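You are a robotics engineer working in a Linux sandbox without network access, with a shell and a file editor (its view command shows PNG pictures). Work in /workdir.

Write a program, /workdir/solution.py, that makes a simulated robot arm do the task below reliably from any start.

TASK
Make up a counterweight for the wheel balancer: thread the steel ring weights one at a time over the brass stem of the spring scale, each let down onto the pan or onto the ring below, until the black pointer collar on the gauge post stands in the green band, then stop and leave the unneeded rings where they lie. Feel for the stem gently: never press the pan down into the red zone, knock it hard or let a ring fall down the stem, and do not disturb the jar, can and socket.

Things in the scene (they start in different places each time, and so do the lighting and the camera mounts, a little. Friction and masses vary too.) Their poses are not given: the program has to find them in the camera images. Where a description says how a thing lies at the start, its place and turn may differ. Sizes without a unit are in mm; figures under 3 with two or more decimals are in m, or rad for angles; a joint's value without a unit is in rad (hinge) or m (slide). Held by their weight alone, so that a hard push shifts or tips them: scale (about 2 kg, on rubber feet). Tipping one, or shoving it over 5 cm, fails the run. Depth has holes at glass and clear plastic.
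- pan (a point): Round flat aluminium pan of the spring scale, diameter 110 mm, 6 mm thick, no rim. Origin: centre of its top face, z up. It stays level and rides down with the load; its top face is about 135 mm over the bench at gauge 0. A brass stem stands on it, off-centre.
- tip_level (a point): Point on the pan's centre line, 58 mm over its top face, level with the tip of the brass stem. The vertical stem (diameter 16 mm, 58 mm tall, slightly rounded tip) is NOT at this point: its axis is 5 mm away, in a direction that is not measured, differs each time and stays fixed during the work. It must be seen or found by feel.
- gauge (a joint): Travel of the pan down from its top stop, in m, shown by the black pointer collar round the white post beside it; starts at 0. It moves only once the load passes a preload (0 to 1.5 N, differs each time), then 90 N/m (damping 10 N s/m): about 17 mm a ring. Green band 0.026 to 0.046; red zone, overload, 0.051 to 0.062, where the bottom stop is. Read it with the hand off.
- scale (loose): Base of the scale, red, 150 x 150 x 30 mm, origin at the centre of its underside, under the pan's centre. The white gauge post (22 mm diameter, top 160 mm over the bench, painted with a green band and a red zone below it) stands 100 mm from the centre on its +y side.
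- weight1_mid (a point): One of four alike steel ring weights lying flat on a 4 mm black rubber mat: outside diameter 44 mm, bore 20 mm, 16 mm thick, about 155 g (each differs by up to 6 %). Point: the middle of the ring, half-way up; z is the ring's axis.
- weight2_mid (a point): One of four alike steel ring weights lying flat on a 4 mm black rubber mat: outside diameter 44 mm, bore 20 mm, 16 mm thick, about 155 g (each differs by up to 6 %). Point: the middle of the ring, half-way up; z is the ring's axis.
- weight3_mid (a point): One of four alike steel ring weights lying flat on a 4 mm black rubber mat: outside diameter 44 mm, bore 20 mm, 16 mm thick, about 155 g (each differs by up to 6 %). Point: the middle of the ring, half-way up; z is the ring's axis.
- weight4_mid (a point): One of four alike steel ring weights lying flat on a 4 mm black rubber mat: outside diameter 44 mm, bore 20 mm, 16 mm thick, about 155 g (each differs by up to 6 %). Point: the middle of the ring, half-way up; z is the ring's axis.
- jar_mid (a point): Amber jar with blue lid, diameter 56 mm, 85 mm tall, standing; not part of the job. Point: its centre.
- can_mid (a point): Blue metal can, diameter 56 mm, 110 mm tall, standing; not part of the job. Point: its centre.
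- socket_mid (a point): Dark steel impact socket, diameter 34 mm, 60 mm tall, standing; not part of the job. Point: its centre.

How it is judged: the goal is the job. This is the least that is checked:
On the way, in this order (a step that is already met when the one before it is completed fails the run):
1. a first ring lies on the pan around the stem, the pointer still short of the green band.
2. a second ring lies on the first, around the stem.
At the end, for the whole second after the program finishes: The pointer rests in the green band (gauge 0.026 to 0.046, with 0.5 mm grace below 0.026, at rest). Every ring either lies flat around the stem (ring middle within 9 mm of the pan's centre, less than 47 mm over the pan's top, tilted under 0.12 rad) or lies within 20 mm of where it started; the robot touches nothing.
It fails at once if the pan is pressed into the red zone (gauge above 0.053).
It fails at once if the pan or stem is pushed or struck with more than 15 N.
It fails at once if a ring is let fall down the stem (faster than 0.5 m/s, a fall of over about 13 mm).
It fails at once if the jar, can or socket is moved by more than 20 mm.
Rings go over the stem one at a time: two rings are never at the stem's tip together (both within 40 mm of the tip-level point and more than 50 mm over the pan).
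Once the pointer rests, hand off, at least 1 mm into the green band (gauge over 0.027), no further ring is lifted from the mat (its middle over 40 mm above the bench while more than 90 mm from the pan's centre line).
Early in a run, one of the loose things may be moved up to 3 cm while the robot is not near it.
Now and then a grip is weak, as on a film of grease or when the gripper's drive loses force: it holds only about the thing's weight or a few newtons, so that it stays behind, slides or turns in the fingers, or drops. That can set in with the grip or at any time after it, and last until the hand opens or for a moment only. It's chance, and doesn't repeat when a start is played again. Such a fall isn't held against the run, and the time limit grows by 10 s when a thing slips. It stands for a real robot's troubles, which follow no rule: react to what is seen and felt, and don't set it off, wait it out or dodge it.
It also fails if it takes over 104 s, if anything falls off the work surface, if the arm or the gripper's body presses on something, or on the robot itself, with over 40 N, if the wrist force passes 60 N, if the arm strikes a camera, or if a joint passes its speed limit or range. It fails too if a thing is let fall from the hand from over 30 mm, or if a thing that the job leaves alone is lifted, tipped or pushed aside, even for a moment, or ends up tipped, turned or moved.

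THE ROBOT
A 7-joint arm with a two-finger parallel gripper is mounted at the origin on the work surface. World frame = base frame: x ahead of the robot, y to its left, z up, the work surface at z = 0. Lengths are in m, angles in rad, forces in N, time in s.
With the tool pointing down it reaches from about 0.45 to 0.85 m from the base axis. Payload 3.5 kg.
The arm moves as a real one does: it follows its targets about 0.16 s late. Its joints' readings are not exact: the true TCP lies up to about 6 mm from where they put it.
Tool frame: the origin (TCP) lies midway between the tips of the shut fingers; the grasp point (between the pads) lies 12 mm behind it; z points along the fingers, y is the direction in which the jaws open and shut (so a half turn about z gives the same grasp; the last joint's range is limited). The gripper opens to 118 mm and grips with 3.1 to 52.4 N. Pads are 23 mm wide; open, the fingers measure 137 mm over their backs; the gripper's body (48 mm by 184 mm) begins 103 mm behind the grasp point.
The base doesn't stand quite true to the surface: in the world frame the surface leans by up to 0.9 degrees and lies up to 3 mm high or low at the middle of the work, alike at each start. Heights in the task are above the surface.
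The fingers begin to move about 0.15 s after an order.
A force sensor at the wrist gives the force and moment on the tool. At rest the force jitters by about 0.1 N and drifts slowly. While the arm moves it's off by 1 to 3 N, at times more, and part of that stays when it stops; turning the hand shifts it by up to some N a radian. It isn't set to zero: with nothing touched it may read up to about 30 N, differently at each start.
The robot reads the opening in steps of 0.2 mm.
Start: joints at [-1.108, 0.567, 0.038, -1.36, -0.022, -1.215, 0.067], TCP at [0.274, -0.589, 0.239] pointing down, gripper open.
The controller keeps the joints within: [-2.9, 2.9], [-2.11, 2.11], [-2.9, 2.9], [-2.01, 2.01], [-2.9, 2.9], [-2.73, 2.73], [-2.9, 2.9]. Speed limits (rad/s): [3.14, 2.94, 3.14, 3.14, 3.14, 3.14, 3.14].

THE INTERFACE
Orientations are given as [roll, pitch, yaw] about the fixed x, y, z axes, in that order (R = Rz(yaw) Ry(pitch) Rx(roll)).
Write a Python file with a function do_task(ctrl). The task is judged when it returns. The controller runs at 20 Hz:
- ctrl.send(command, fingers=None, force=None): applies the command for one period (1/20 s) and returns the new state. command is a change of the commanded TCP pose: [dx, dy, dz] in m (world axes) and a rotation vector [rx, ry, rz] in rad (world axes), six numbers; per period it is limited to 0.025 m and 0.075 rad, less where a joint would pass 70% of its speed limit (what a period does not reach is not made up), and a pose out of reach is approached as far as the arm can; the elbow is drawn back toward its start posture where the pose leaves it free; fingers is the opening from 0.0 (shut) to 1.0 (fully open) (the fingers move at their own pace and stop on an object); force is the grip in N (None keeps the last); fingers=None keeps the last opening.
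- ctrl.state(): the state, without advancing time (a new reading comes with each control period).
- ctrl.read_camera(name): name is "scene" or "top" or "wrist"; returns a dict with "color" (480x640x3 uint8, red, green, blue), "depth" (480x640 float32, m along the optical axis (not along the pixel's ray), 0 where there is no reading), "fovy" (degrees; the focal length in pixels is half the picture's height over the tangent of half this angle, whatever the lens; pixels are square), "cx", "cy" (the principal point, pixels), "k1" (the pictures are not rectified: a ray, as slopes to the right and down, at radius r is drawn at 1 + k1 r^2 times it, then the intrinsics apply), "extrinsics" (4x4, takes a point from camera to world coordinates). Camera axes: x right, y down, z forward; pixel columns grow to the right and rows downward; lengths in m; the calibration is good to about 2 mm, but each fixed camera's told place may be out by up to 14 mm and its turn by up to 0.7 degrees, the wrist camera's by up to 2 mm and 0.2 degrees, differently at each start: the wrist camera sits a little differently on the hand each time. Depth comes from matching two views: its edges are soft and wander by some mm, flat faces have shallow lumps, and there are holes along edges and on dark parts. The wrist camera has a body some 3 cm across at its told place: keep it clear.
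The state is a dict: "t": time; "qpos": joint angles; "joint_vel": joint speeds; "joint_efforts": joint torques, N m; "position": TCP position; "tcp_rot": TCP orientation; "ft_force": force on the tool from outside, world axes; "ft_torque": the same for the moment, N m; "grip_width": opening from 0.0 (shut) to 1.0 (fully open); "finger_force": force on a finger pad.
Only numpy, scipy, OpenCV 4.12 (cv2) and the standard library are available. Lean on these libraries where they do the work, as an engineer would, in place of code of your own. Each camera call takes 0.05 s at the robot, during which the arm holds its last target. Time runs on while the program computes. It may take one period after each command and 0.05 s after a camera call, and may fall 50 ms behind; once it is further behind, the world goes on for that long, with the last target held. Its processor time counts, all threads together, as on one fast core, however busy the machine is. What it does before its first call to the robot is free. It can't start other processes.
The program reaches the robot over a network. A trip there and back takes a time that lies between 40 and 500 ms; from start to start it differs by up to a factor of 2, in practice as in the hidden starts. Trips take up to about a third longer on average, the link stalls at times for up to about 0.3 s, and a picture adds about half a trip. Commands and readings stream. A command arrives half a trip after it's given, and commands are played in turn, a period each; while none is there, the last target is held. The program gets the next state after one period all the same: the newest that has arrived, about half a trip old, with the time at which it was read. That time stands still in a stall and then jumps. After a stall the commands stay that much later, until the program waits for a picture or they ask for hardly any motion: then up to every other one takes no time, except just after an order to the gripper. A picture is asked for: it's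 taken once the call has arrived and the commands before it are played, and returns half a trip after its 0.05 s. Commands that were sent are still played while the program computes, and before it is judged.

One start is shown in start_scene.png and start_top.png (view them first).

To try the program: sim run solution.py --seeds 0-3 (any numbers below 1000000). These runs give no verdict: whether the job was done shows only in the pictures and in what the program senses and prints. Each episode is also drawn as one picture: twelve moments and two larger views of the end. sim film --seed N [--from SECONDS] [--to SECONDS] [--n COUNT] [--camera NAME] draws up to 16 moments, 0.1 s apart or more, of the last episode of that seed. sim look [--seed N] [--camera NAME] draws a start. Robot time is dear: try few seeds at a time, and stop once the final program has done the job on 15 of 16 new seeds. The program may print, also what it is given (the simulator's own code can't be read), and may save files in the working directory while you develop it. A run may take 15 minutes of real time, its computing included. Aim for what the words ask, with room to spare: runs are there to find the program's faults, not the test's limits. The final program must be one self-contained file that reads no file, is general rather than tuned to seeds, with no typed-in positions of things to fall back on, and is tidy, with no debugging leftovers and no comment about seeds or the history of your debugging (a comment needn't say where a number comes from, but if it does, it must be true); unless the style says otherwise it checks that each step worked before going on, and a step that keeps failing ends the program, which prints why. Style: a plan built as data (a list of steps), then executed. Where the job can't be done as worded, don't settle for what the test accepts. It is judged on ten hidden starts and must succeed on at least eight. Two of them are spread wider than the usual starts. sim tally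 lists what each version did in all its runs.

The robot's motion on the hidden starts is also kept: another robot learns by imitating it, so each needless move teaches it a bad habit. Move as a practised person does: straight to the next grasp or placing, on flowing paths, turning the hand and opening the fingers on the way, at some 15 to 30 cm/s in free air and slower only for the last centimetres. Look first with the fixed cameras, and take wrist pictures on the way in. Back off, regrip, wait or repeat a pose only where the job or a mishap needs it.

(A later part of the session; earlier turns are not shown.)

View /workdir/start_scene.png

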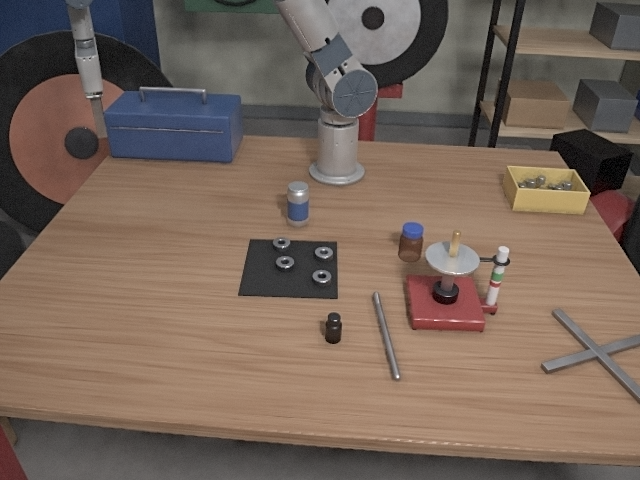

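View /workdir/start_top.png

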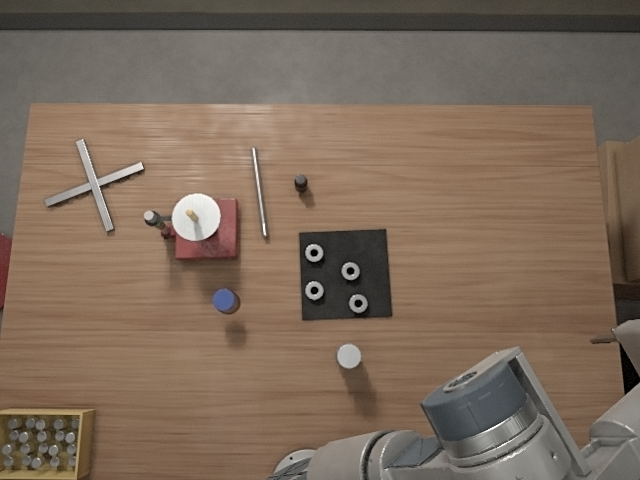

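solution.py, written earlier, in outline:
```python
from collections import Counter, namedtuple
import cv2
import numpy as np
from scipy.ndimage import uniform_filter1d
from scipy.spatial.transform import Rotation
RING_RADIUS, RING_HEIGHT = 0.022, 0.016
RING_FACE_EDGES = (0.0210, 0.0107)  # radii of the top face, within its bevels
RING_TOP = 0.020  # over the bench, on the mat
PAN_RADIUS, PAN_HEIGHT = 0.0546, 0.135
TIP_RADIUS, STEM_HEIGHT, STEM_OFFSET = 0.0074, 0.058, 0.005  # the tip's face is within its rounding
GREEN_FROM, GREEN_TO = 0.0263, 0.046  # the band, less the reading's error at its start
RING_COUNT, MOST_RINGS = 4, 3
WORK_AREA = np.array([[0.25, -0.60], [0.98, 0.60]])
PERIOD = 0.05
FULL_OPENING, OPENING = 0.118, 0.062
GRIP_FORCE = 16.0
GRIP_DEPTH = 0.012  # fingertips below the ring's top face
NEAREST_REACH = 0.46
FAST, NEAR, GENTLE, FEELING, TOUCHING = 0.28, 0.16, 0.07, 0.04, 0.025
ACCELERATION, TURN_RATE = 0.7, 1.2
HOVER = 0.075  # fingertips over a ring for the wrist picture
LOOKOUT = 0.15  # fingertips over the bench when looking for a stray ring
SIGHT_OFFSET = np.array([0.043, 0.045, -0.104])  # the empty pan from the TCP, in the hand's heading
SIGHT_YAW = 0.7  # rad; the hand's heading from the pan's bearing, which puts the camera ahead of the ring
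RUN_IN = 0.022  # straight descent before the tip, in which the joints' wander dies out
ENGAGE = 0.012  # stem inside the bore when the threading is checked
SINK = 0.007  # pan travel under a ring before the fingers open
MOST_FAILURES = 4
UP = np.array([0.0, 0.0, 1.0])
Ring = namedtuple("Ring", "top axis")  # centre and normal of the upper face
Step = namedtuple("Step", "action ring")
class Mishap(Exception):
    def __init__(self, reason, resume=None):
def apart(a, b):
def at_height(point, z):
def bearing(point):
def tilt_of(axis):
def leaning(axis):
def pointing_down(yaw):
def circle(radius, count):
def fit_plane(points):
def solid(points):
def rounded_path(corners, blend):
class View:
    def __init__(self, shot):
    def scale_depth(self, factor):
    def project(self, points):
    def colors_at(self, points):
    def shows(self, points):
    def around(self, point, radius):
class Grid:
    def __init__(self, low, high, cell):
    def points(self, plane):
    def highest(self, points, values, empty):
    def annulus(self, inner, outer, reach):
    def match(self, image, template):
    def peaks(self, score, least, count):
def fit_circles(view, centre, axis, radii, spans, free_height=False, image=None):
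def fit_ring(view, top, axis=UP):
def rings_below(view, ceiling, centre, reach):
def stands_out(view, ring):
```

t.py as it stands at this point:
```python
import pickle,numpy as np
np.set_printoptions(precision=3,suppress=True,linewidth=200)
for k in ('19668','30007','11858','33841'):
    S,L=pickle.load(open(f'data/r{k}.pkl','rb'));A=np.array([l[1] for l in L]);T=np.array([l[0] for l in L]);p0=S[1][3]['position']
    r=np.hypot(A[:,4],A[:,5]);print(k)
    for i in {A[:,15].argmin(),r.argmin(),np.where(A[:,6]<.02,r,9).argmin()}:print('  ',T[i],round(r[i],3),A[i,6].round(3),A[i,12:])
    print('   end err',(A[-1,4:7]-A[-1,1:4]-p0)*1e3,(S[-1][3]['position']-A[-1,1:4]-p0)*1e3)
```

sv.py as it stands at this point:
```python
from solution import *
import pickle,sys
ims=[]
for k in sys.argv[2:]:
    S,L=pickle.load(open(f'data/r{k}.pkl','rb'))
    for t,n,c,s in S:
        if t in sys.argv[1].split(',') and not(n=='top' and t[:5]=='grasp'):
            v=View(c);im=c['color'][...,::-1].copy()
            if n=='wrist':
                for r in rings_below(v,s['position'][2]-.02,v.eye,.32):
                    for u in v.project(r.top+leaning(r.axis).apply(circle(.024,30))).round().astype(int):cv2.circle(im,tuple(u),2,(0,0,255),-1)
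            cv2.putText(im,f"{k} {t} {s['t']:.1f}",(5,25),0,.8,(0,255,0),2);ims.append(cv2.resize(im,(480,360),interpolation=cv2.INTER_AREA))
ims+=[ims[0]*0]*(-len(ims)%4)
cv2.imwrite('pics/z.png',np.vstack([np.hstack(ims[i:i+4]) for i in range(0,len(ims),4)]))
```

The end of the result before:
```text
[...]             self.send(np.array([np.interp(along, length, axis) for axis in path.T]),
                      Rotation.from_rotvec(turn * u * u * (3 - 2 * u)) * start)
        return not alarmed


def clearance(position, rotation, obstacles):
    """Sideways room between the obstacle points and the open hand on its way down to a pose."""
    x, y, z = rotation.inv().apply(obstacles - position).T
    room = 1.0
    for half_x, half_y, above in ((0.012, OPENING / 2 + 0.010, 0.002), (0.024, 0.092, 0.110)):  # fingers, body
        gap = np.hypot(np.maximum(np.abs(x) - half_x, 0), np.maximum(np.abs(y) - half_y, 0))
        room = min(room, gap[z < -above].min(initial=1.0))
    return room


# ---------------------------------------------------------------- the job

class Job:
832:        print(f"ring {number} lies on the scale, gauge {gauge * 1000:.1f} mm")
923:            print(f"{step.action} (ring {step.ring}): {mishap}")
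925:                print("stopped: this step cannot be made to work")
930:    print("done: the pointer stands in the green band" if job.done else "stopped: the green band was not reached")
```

```bash
cd /workdir; sed -i 's/# the band, less the reading.s error at its start/# begins 0.3 mm inside the band, to allow for the error of a reading/' solution.py; cat > t.py <<'E'
import solution as so
from solution import *
import pickle,glob
print(leaning(UP).inv().apply(np.empty((0,3))).shape, solid(np.empty((0,3))).shape, clearance(np.zeros(3),pointing_down(0),np.empty((0,3))))
last=[0];f=so.fit_circles
def g(*a,**k):
    r=f(*a,**k);last[0]=r[1];return r
so.fit_circles=g
pk=Grid.peaks;best=[0]
def p2(s,score,l,c):best[0]=score.max();return pk(s,score,l,c)
Grid.peaks=p2
R={k:[] for k in('toppan','ring','pan','tip','tilt','rings')}
for fn in glob.glob('data/r*.pkl'):
    if fn[6:11] in('19668','92271','10717'):continue
    S,L=pickle.load(open(fn,'rb'));s=S[1][3];T=np.eye(4);T[:3,:3]=Rotation.from_euler('xyz',s['tcp_rot']).as_matrix();T[:3,3]=s['position'];H=np.linalg.inv(S[1][2]['extrinsics'])@T
    Lo=Layout(View(S[0][2]));Lo.pan();R['toppan'].append(last[0]);R['rings'].append(len(Lo.rings()))
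    for t,n,c,s in S:
        if n=='wrist' and t[:5]=='carry':
            v=View(c);T=v.pose@H;p=T[:3,3];m=measure_pan(v,p+T[:3,:3]@(SIGHT_OFFSET*[1,-1,-1]));R['pan'].append(last[0]);find_tip(v,m[0]+.058*UP,.008);R['tip'].append(best[0])
            r=fit_ring(v,p+.011*UP)
            if r or s['grip_width']*118<44:R['ring'].append(last[0]);R['tilt'].append(tilt_of(r.axis) if r else -1)
for k,v in R.items():print(k,len(v),np.round(np.sort(v)[[0,1,2,len(v)//2,-1]],3))
E
python3 t.py
```

```text
(0, 3) (0, 3) 1.0
toppan 16 [0.994 1.    1.    1.    1.   ]
ring 54 [0.848 0.855 0.855 0.92  1.   ]
pan 55 [0.916 0.982 0.994 1.    1.   ]
tip 55 [0.878 0.879 0.895 0.926 0.952]
tilt 54 [-1.     0.001  0.001  0.005  0.014]
rings 16 [4 4 4 4 4]
```

```bash
cd /workdir; md5sum solution.py; sim run solution.py --seeds 1000-1007 | grep -v printed
```

```text
adb5f84e8b95f287272109d9c347c81e  solution.py
seed 1000: ran (36.44 s)
  peaks (forces smoothed over 0.04 s; joint_speed as a share of its limit): {'wrist_N': 2.86, 'joint_speed': 0.21}
    ring 1 lies on the scale, gauge 9.5 mm
    ring 2 lies on the scale, gauge 26.0 mm
    ring 3 lies on the scale, gauge 39.9 mm
    done: the pointer stands in the green band
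seed 1001: ran (39.13 s)
  peaks (forces smoothed over 0.04 s; joint_speed as a share of its limit): {'wrist_N': 4.68, 'joint_speed': 0.2}
    ring 1 lies on the scale, gauge 3.3 mm
    ring 2 lies on the scale, gauge 20.1 mm
    ring 3 lies on the scale, gauge 37.7 mm
    done: the pointer stands in the green band
seed 1002: ran (37.55 s)
  peaks (forces smoothed over 0.04 s; joint_speed as a share of its limit): {'wrist_N': 4.65, 'joint_speed': 0.2}
    ring 1 lies on the scale, gauge 5.8 mm
    ring 2 lies on the scale, gauge 23.6 mm
    ring 3 lies on the scale, gauge 39.9 mm
    done: the pointer stands in the green band
seed 1003: ran (26.22 s)
  peaks (forces smoothed over 0.04 s; joint_speed as a share of its limit): {'wrist_N': 3.03, 'joint_speed': 0.19}
    ring 1 lies on the scale, gauge 10.9 mm
    ring 2 lies on the scale, gauge 27.8 mm
    done: the pointer stands in the green band
seed 1004: ran (34.52 s)
  peaks (forces smoothed over 0.04 s; joint_speed as a share of its limit): {'wrist_N': 5.88, 'joint_speed': 0.26}
    ring 1 lies on the scale, gauge 1.7 mm
    ring 2 lies on the scale, gauge 18.7 mm
    ring 3 lies on the scale, gauge 35.5 mm
    done: the pointer stands in the green band
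seed 1005: ran (34.76 s)
  peaks (forces smoothed over 0.04 s; joint_speed as a share of its limit): {'wrist_N': 6.51, 'joint_speed': 0.25}
    ring 1 lies on the scale, gauge 2.8 mm
    ring 2 lies on the scale, gauge 20.3 mm
    ring 3 lies on the scale, gauge 36.3 mm
    done: the pointer stands in the green band
seed 1006: ran (36.16 s)
  peaks (forces smoothed over 0.04 s; joint_speed as a share of its limit): {'wrist_N': 13.76, 'joint_speed': 0.19}
    ring 1 lies on the scale, gauge 1.7 mm
    ring 2 lies on the scale, gauge 18.6 mm
    ring 3 lies on the scale, gauge 35.9 mm
    done: the pointer stands in the green band
seed 1007: ran (25.0 s)
  peaks (forces smoothed over 0.04 s; joint_speed as a share of its limit): {'wrist_N': 2.67, 'joint_speed': 0.2}
    ring 1 lies on the scale, gauge 9.3 mm
    ring 2 lies on the scale, gauge 26.5 mm
    done: the pointer stands in the green band
seed 1000 drawn, picture: /workdir/pics/film_43_1000.png
seed 1001 drawn, picture: /workdir/pics/film_43_1001.png
seed 1002 drawn, picture: /workdir/pics/film_43_1002.png
seed 1003 drawn, picture: /workdir/pics/film_43_1003.png
seed 1004 drawn, picture: /workdir/pics/film_43_1004.png
seed 1005 drawn, picture: /workdir/pics/film_43_1005.png
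seed 1006 drawn, picture: /workdir/pics/film_43_1006.png
seed 1007 drawn, picture: /workdir/pics/film_43_1007.png
8 run
```

```bash
cd /workdir; sim run solution.py --seeds 1008-1015 | grep -v printed; cat > ends.py <<'E'
import cv2,glob,numpy as np
for name,rng in(('a',range(1000,1008)),('b',range(1008,1016))):
    ims=[]
    for s in rng:
        im=cv2.imread(sorted(glob.glob(f'pics/film_*_{s}.png'))[-1])
        t=np.hstack([cv2.resize(im[675:],(720,270),interpolation=cv2.INTER_AREA),cv2.resize(im[20:190,50:270],(175,135)).repeat(1,0).tolist() and np.vstack([cv2.resize(im[40:190,40:280],(216,135)),cv2.resize(im[490:640,940:1180],(216,135))])])
        cv2.putText(t,str(s),(5,260),0,.8,(0,255,0),2);ims.append(t)
    cv2.imwrite(f'pics/ends_{name}.png',np.vstack([np.hstack(ims[i:i+2]) for i in range(0,8,2)]))
E
python3 ends.py; sim tally | tail -8
```

View /workdir/pics/ends_a.png

View /workdir/pics/ends_b.png

```text
seed 1008: ran (33.69 s)
  peaks (forces smoothed over 0.04 s; joint_speed as a share of its limit): {'wrist_N': 6.6, 'joint_speed': 0.23}
    ring 1 lies on the scale, gauge 2.7 mm
    ring 2 lies on the scale, gauge 18.9 mm
    ring 3 lies on the scale, gauge 34.9 mm
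    done: the pointer stands in the green band
seed 1009: ran (23.09 s)
  peaks (forces smoothed over 0.04 s; joint_speed as a share of its limit): {'wrist_N': 3.61, 'joint_speed': 0.22}
    ring 1 lies on the scale, gauge 17.2 mm
    ring 2 lies on the scale, gauge 34.3 mm
    done: the pointer stands in the green band
seed 1010: ran (25.18 s)
  peaks (forces smoothed over 0.04 s; joint_speed as a share of its limit): {'wrist_N': 2.68, 'joint_speed': 0.24}
    ring 1 lies on the scale, gauge 11.0 mm
    ring 2 lies on the scale, gauge 29.3 mm
    done: the pointer stands in the green band
seed 1011: ran (35.37 s, 0.06 s of it while the program computed)
  peaks (forces smoothed over 0.04 s; joint_speed as a share of its limit): {'wrist_N': 2.73, 'joint_speed': 0.3}
    ring 1 lies on the scale, gauge 7.4 mm
    ring 2 lies on the scale, gauge 25.0 mm
    ring 3 lies on the scale, gauge 39.9 mm
    done: the pointer stands in the green band
seed 1012: ran (23.35 s)
  peaks (forces smoothed over 0.04 s; joint_speed as a share of its limit): {'wrist_N': 16.88, 'joint_speed': 0.24}
    ring 1 lies on the scale, gauge 16.3 mm
    ring 2 lies on the scale, gauge 33.2 mm
    done: the pointer stands in the green band
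seed 1013: ran (26.18 s)
  peaks (forces smoothed over 0.04 s; joint_speed as a share of its limit): {'wrist_N': 2.74, 'joint_speed': 0.2}
    ring 1 lies on the scale, gauge 14.3 mm
    ring 2 lies on the scale, gauge 31.9 mm
    done: the pointer stands in the green band
seed 1014: ran (37.7 s)
  peaks (forces smoothed over 0.04 s; joint_speed as a share of its limit): {'wrist_N': 11.88, 'joint_speed': 0.2}
    ring 1 lies on the scale, gauge 8.7 mm
    ring 2 lies on the scale, gauge 25.4 mm
    ring 3 lies on the scale, gauge 39.9 mm
    done: the pointer stands in the green band
seed 1015: ran (39.57 s)
  peaks (forces smoothed over 0.04 s; joint_speed as a share of its limit): {'wrist_N': 15.03, 'joint_speed': 0.19}
    ring 1 lies on the scale, gauge 0.6 mm
    ring 2 lies on the scale, gauge 16.7 mm
    ring 3 lies on the scale, gauge 33.0 mm
    done: the pointer stands in the green band
seed 1008 drawn, picture: /workdir/pics/film_51_1008.png
seed 1009 drawn, picture: /workdir/pics/film_51_1009.png
seed 1010 drawn, picture: /workdir/pics/film_51_1010.png
seed 1011 drawn, picture: /workdir/pics/film_51_1011.png
seed 1012 drawn, picture: /workdir/pics/film_51_1012.png
seed 1013 drawn, picture: /workdir/pics/film_51_1013.png
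seed 1014 drawn, picture: /workdir/pics/film_51_1014.png
seed 1015 drawn, picture: /workdir/pics/film_51_1015.png
8 run
version 4, dev.py: 3 runs, on seeds 0-2; peak wrist force 28 N, highest fall 0 mm, largest shift of a thing to be left alone 0 mm
version 5, dev.py: 4 runs, on seeds 3-6; peak wrist force 11 N, highest fall 0 mm, largest shift of a thing to be left alone 0 mm
version 6, dev.py: 3 runs, on seeds 7-9; peak wrist force 13 N, highest fall 194 mm, largest shift of a thing to be left alone 0 mm
version 7, dev.py: 3 runs, on seeds 9-11; peak wrist force 11 N, highest fall 205 mm, largest shift of a thing to be left alone 0 mm
version 8, dev.py: 4 runs, on seeds 20-23; peak wrist force 17 N, highest fall 0 mm, largest shift of a thing to be left alone 0 mm
version 9, dev.py: 1 runs, on seeds 22; peak wrist force 7 N, highest fall 0 mm, largest shift of a thing to be left alone 0 mm
version 10, dev.py: 3 runs, on seeds 24-26; peak wrist force 8 N, highest fall 153 mm, largest shift of a thing to be left alone 8 mm
version 11, solution.py as it stands: 16 runs, on seeds 1000-1015; peak wrist force 17 N, highest fall 0 mm, largest shift of a thing to be left alone 0 mm
```

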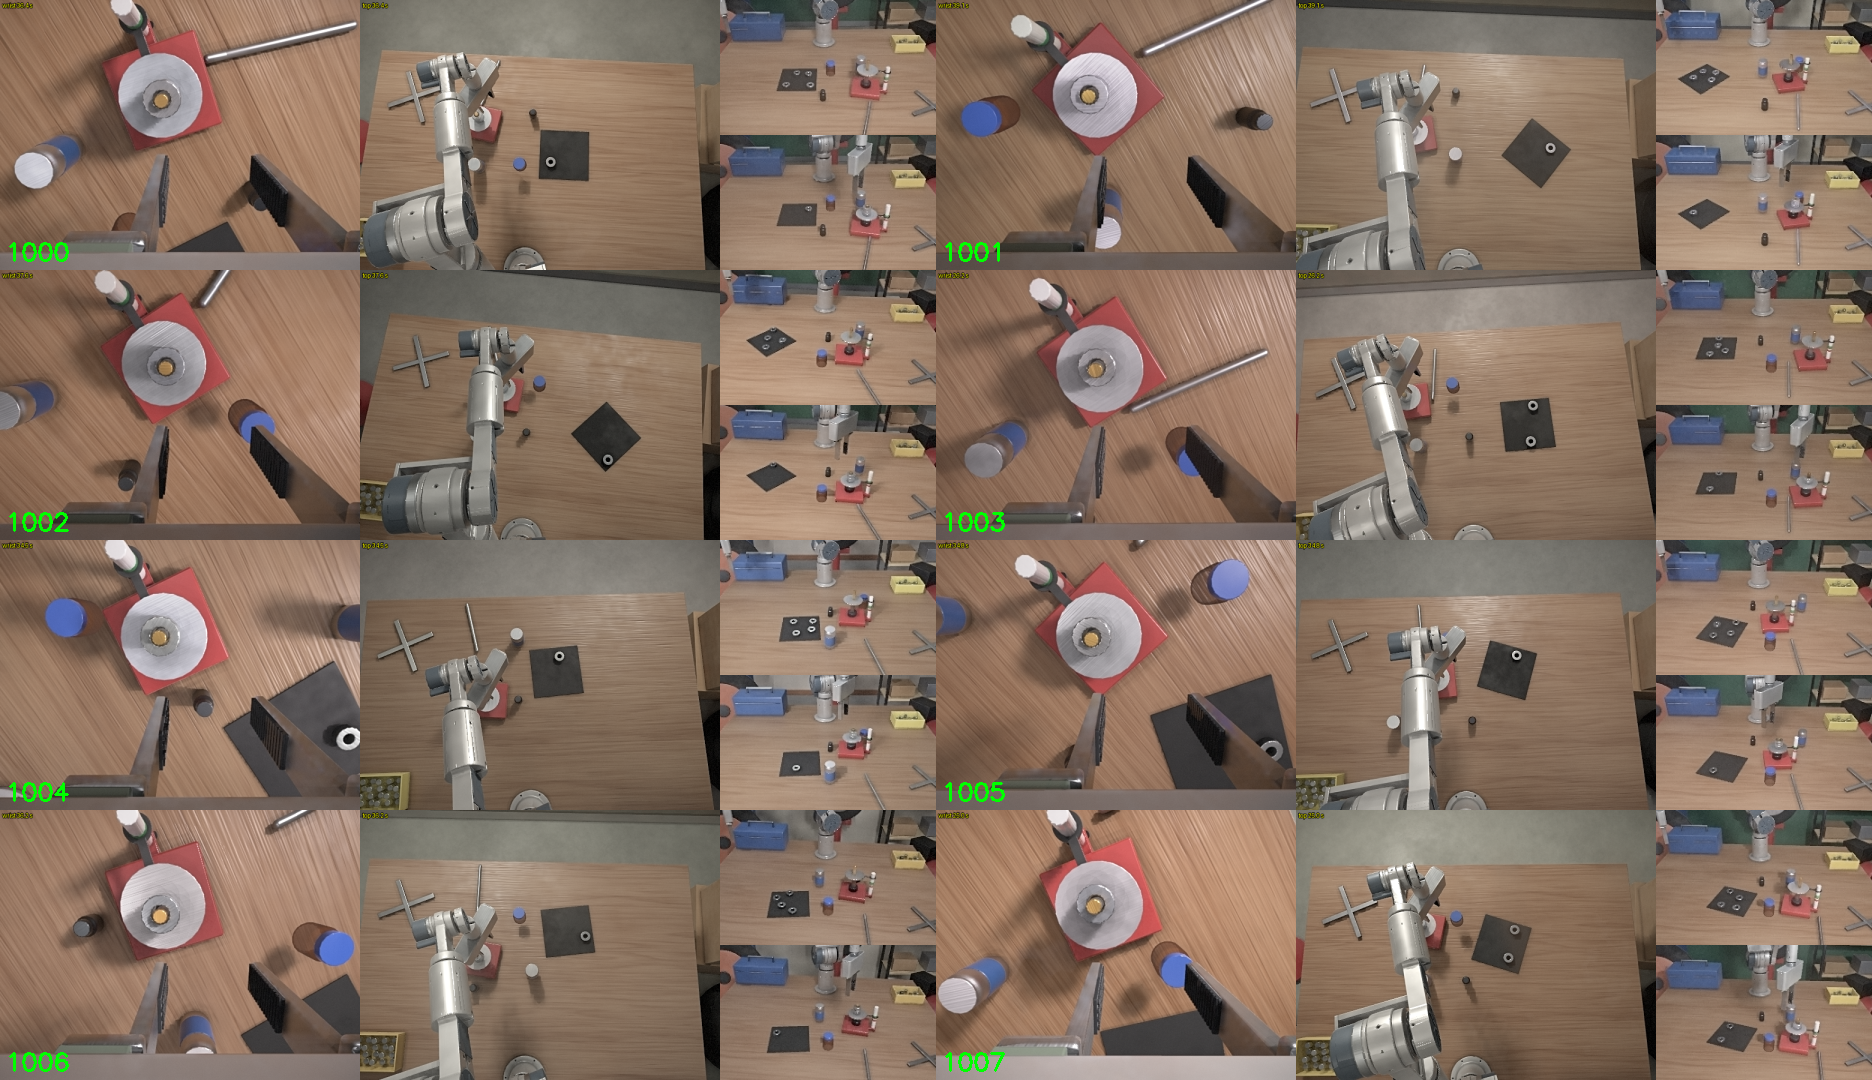

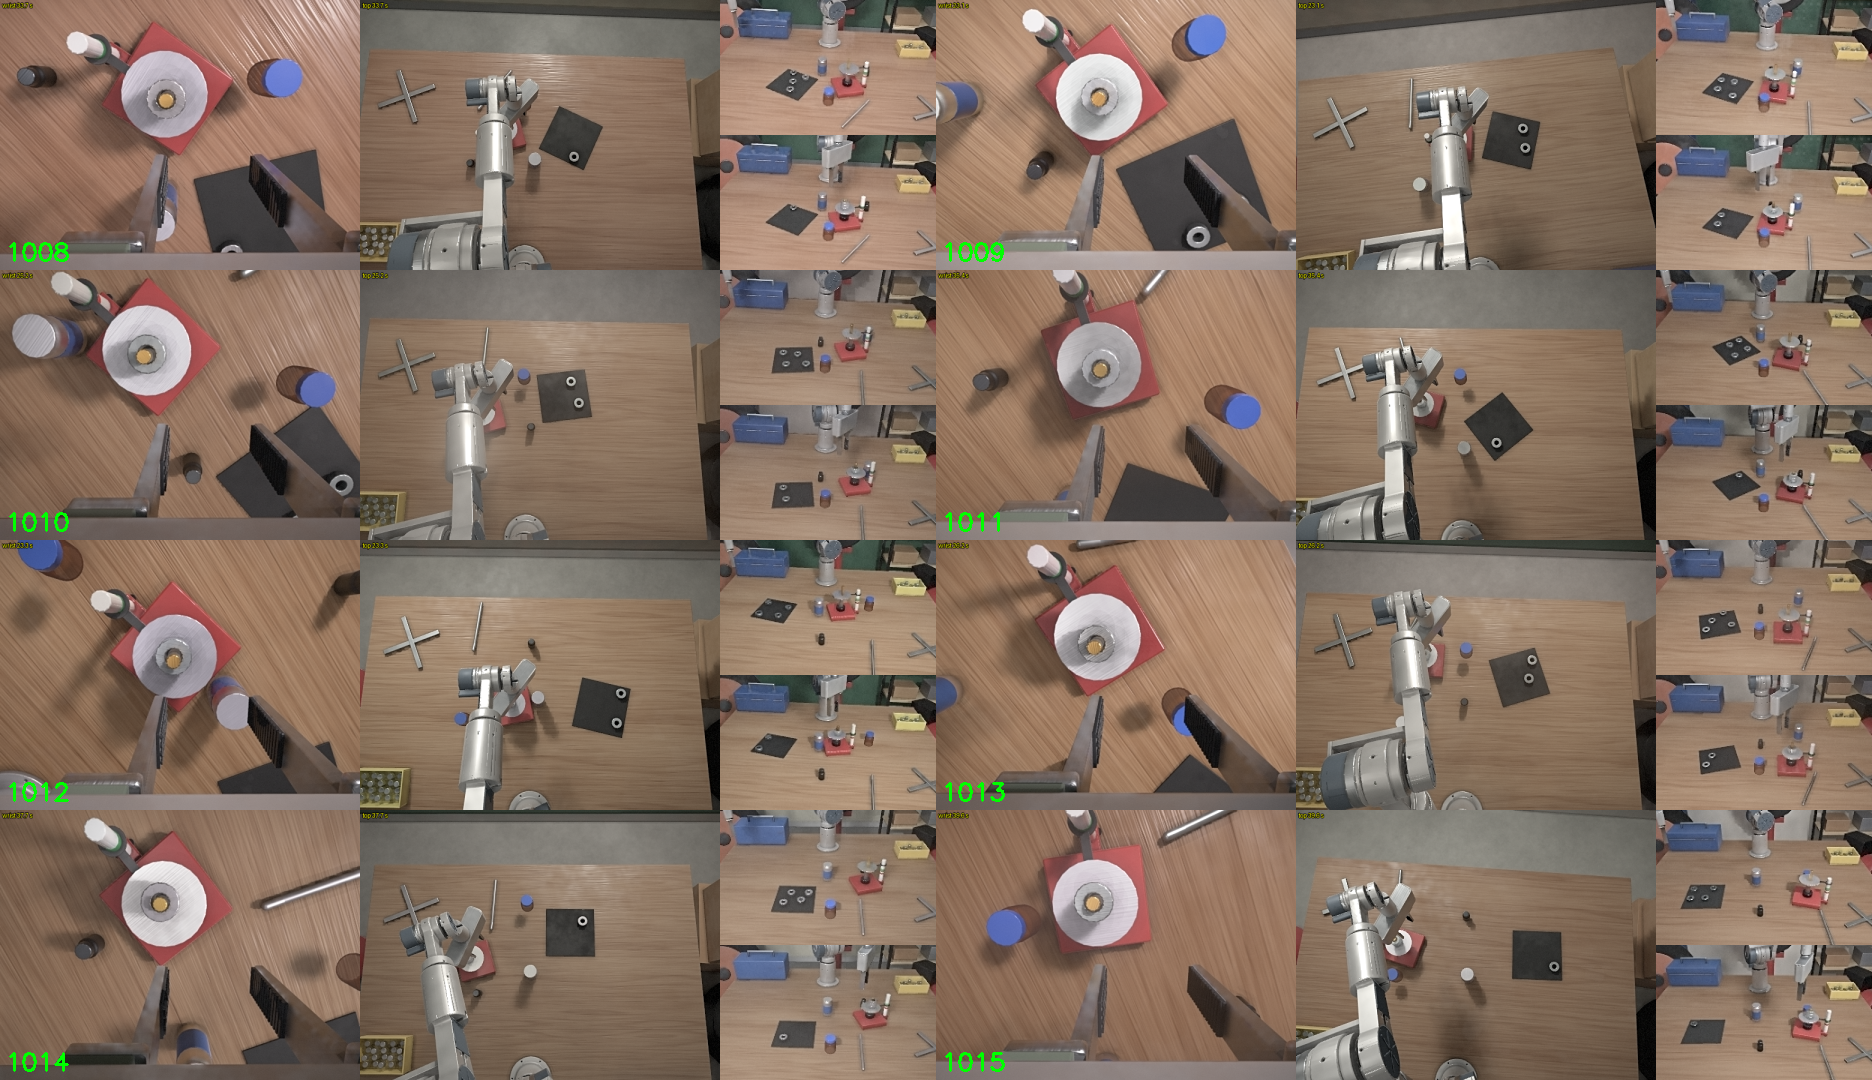

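```bash
cd /workdir; cat > t.py <<'E'
from solution import *
import pickle
rows=[]
for k in ('14673','01620','25616'):
    S,L=pickle.load(open(f'data/r{k}.pkl','rb'));ims=[]
    sel=[x for x in S if x[1]=='wrist' and x[0] in('carry1','thread1','search1','grasp1')][1:6]
    for t,n,c,s in sel:
        im=cv2.resize(c['color'][...,::-1],(384,288),interpolation=cv2.INTER_AREA);cv2.putText(im,f"{k} {t} {s['t']:.1f}",(5,20),0,.6,(0,255,0),2);ims.append(im)
    rows.append(np.hstack(ims))
    a,b=[x for x in S if x[0]=='carry1'][:2]
    va,vb=View(a[2]),View(b[2]);g=Grid(va.eye-.25,va.eye+.25,.002)
    for v in(va,vb):
        P=v.cloud[(v.cloud[:,2]>.05)&(v.cloud[:,2]<.115)];H=g.highest(P,P[:,2],0.)
        n,lab,st,ce=cv2.connectedComponentsWithStats((H>0).astype('u1'))
        print(k,[(np.round((g.low+ce[i][::-1]*.002)*1e3).tolist(),round(float(H[lab==i].max()),3),int(st[i,4])) for i in range(1,n) if st[i,4]>100])
cv2.imwrite('pics/z.png',np.vstack(rows))
E
python3 t.py
```

View /workdir/pics/z.png

```text
14673 [([378.0, 275.0], 0.082, 268), ([670.0, 57.0], 0.115, 308)]
14673 [([379.0, 275.0], 0.082, 257), ([671.0, 58.0], 0.11, 275)]
01620 [([712.0, 4.0], 0.114, 542)]
01620 [([718.0, -1.0], 0.106, 545)]
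25616 [([343.0, 188.0], 0.085, 427), ([687.0, 44.0], 0.056, 105)]
25616 [([343.0, 188.0], 0.084, 433)]
```

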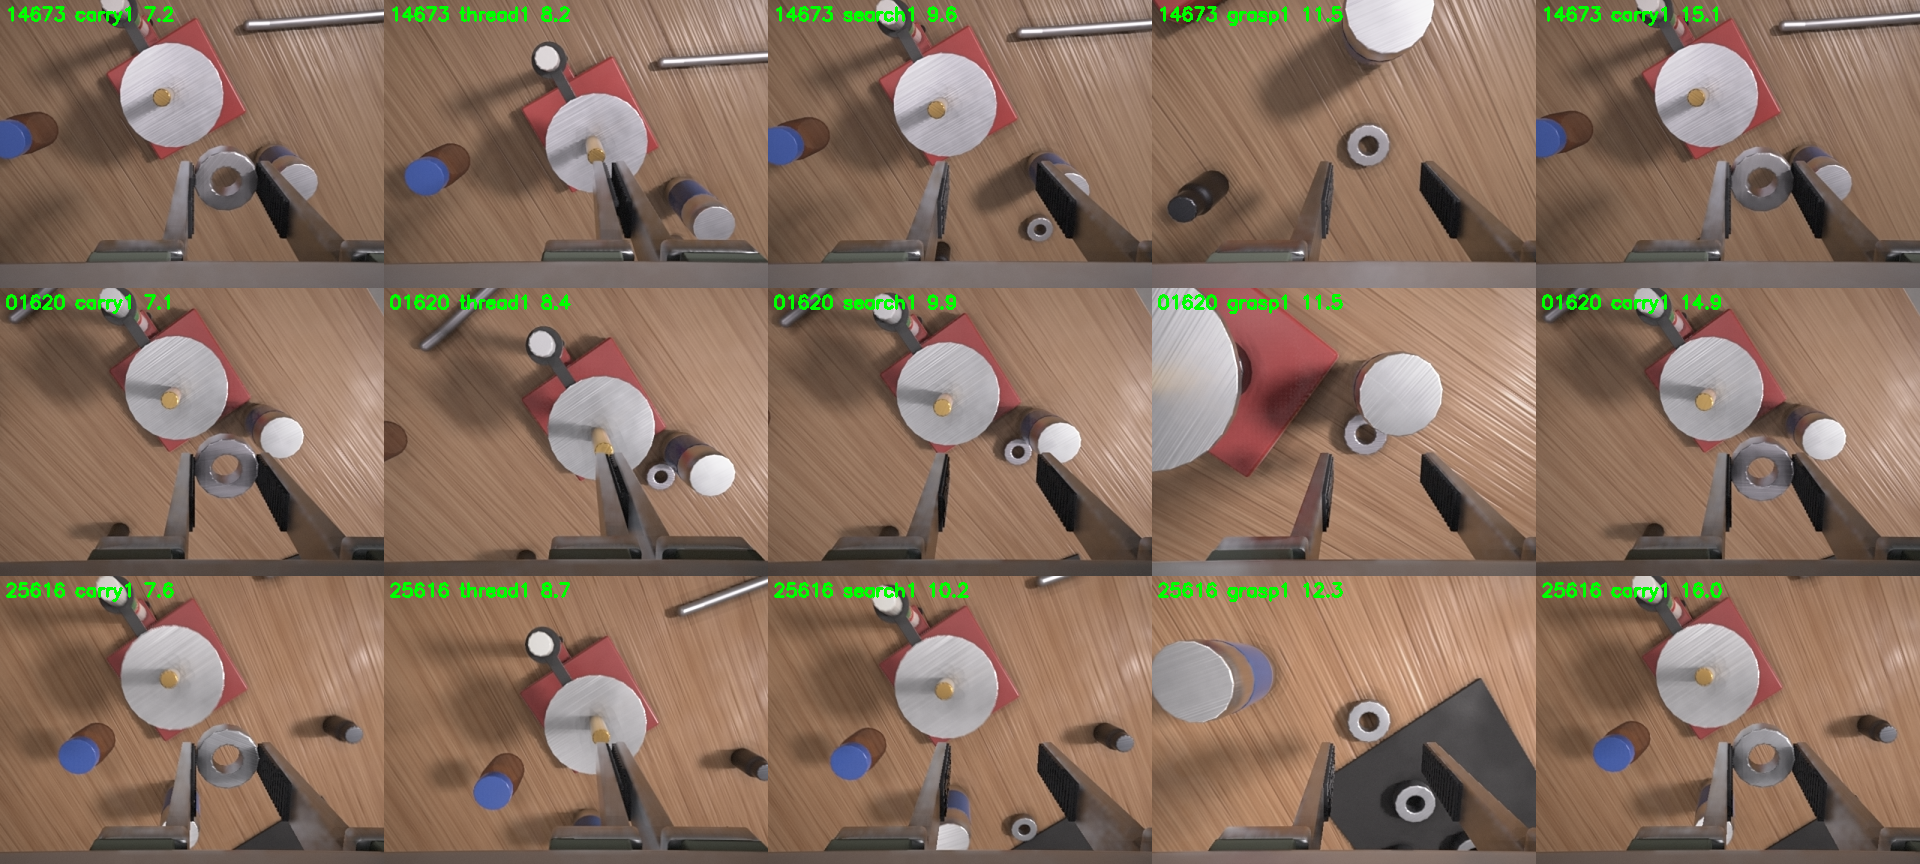

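```bash
cd /workdir; cat > t.py <<'E'
from solution import *
import pickle
S,L=pickle.load(open('data/r01620.pkl','rb'))
for t,n,c,s in [x for x in S if x[1]=='wrist' and x[0] in('carry1','thread1','search1','grasp1')][1:6]:
    v=View(c);P=v.around([.715,0,0],.05);P=P[(P[:,2]>.09)&(P[:,2]<.115)];print(t,round(s['t'],1),(fit_circles(v,np.median(P,0),UP,[.0275],(10,4,2))[0]*1e3).round(1))
E
python3 t.py; md5sum solution.py; rm -rf __pycache__
```

```text
carry1 7.1 [711.5  -0.8 103.5]
thread1 8.4 [718.1  -5.8 102.9]
search1 9.9 [717.5  -5.2 103.3]
grasp1 11.5 [719.4  -2.5 104.8]
carry1 14.9 [717.9  -5.6 103.3]
adb5f84e8b95f287272109d9c347c81e  solution.py
```

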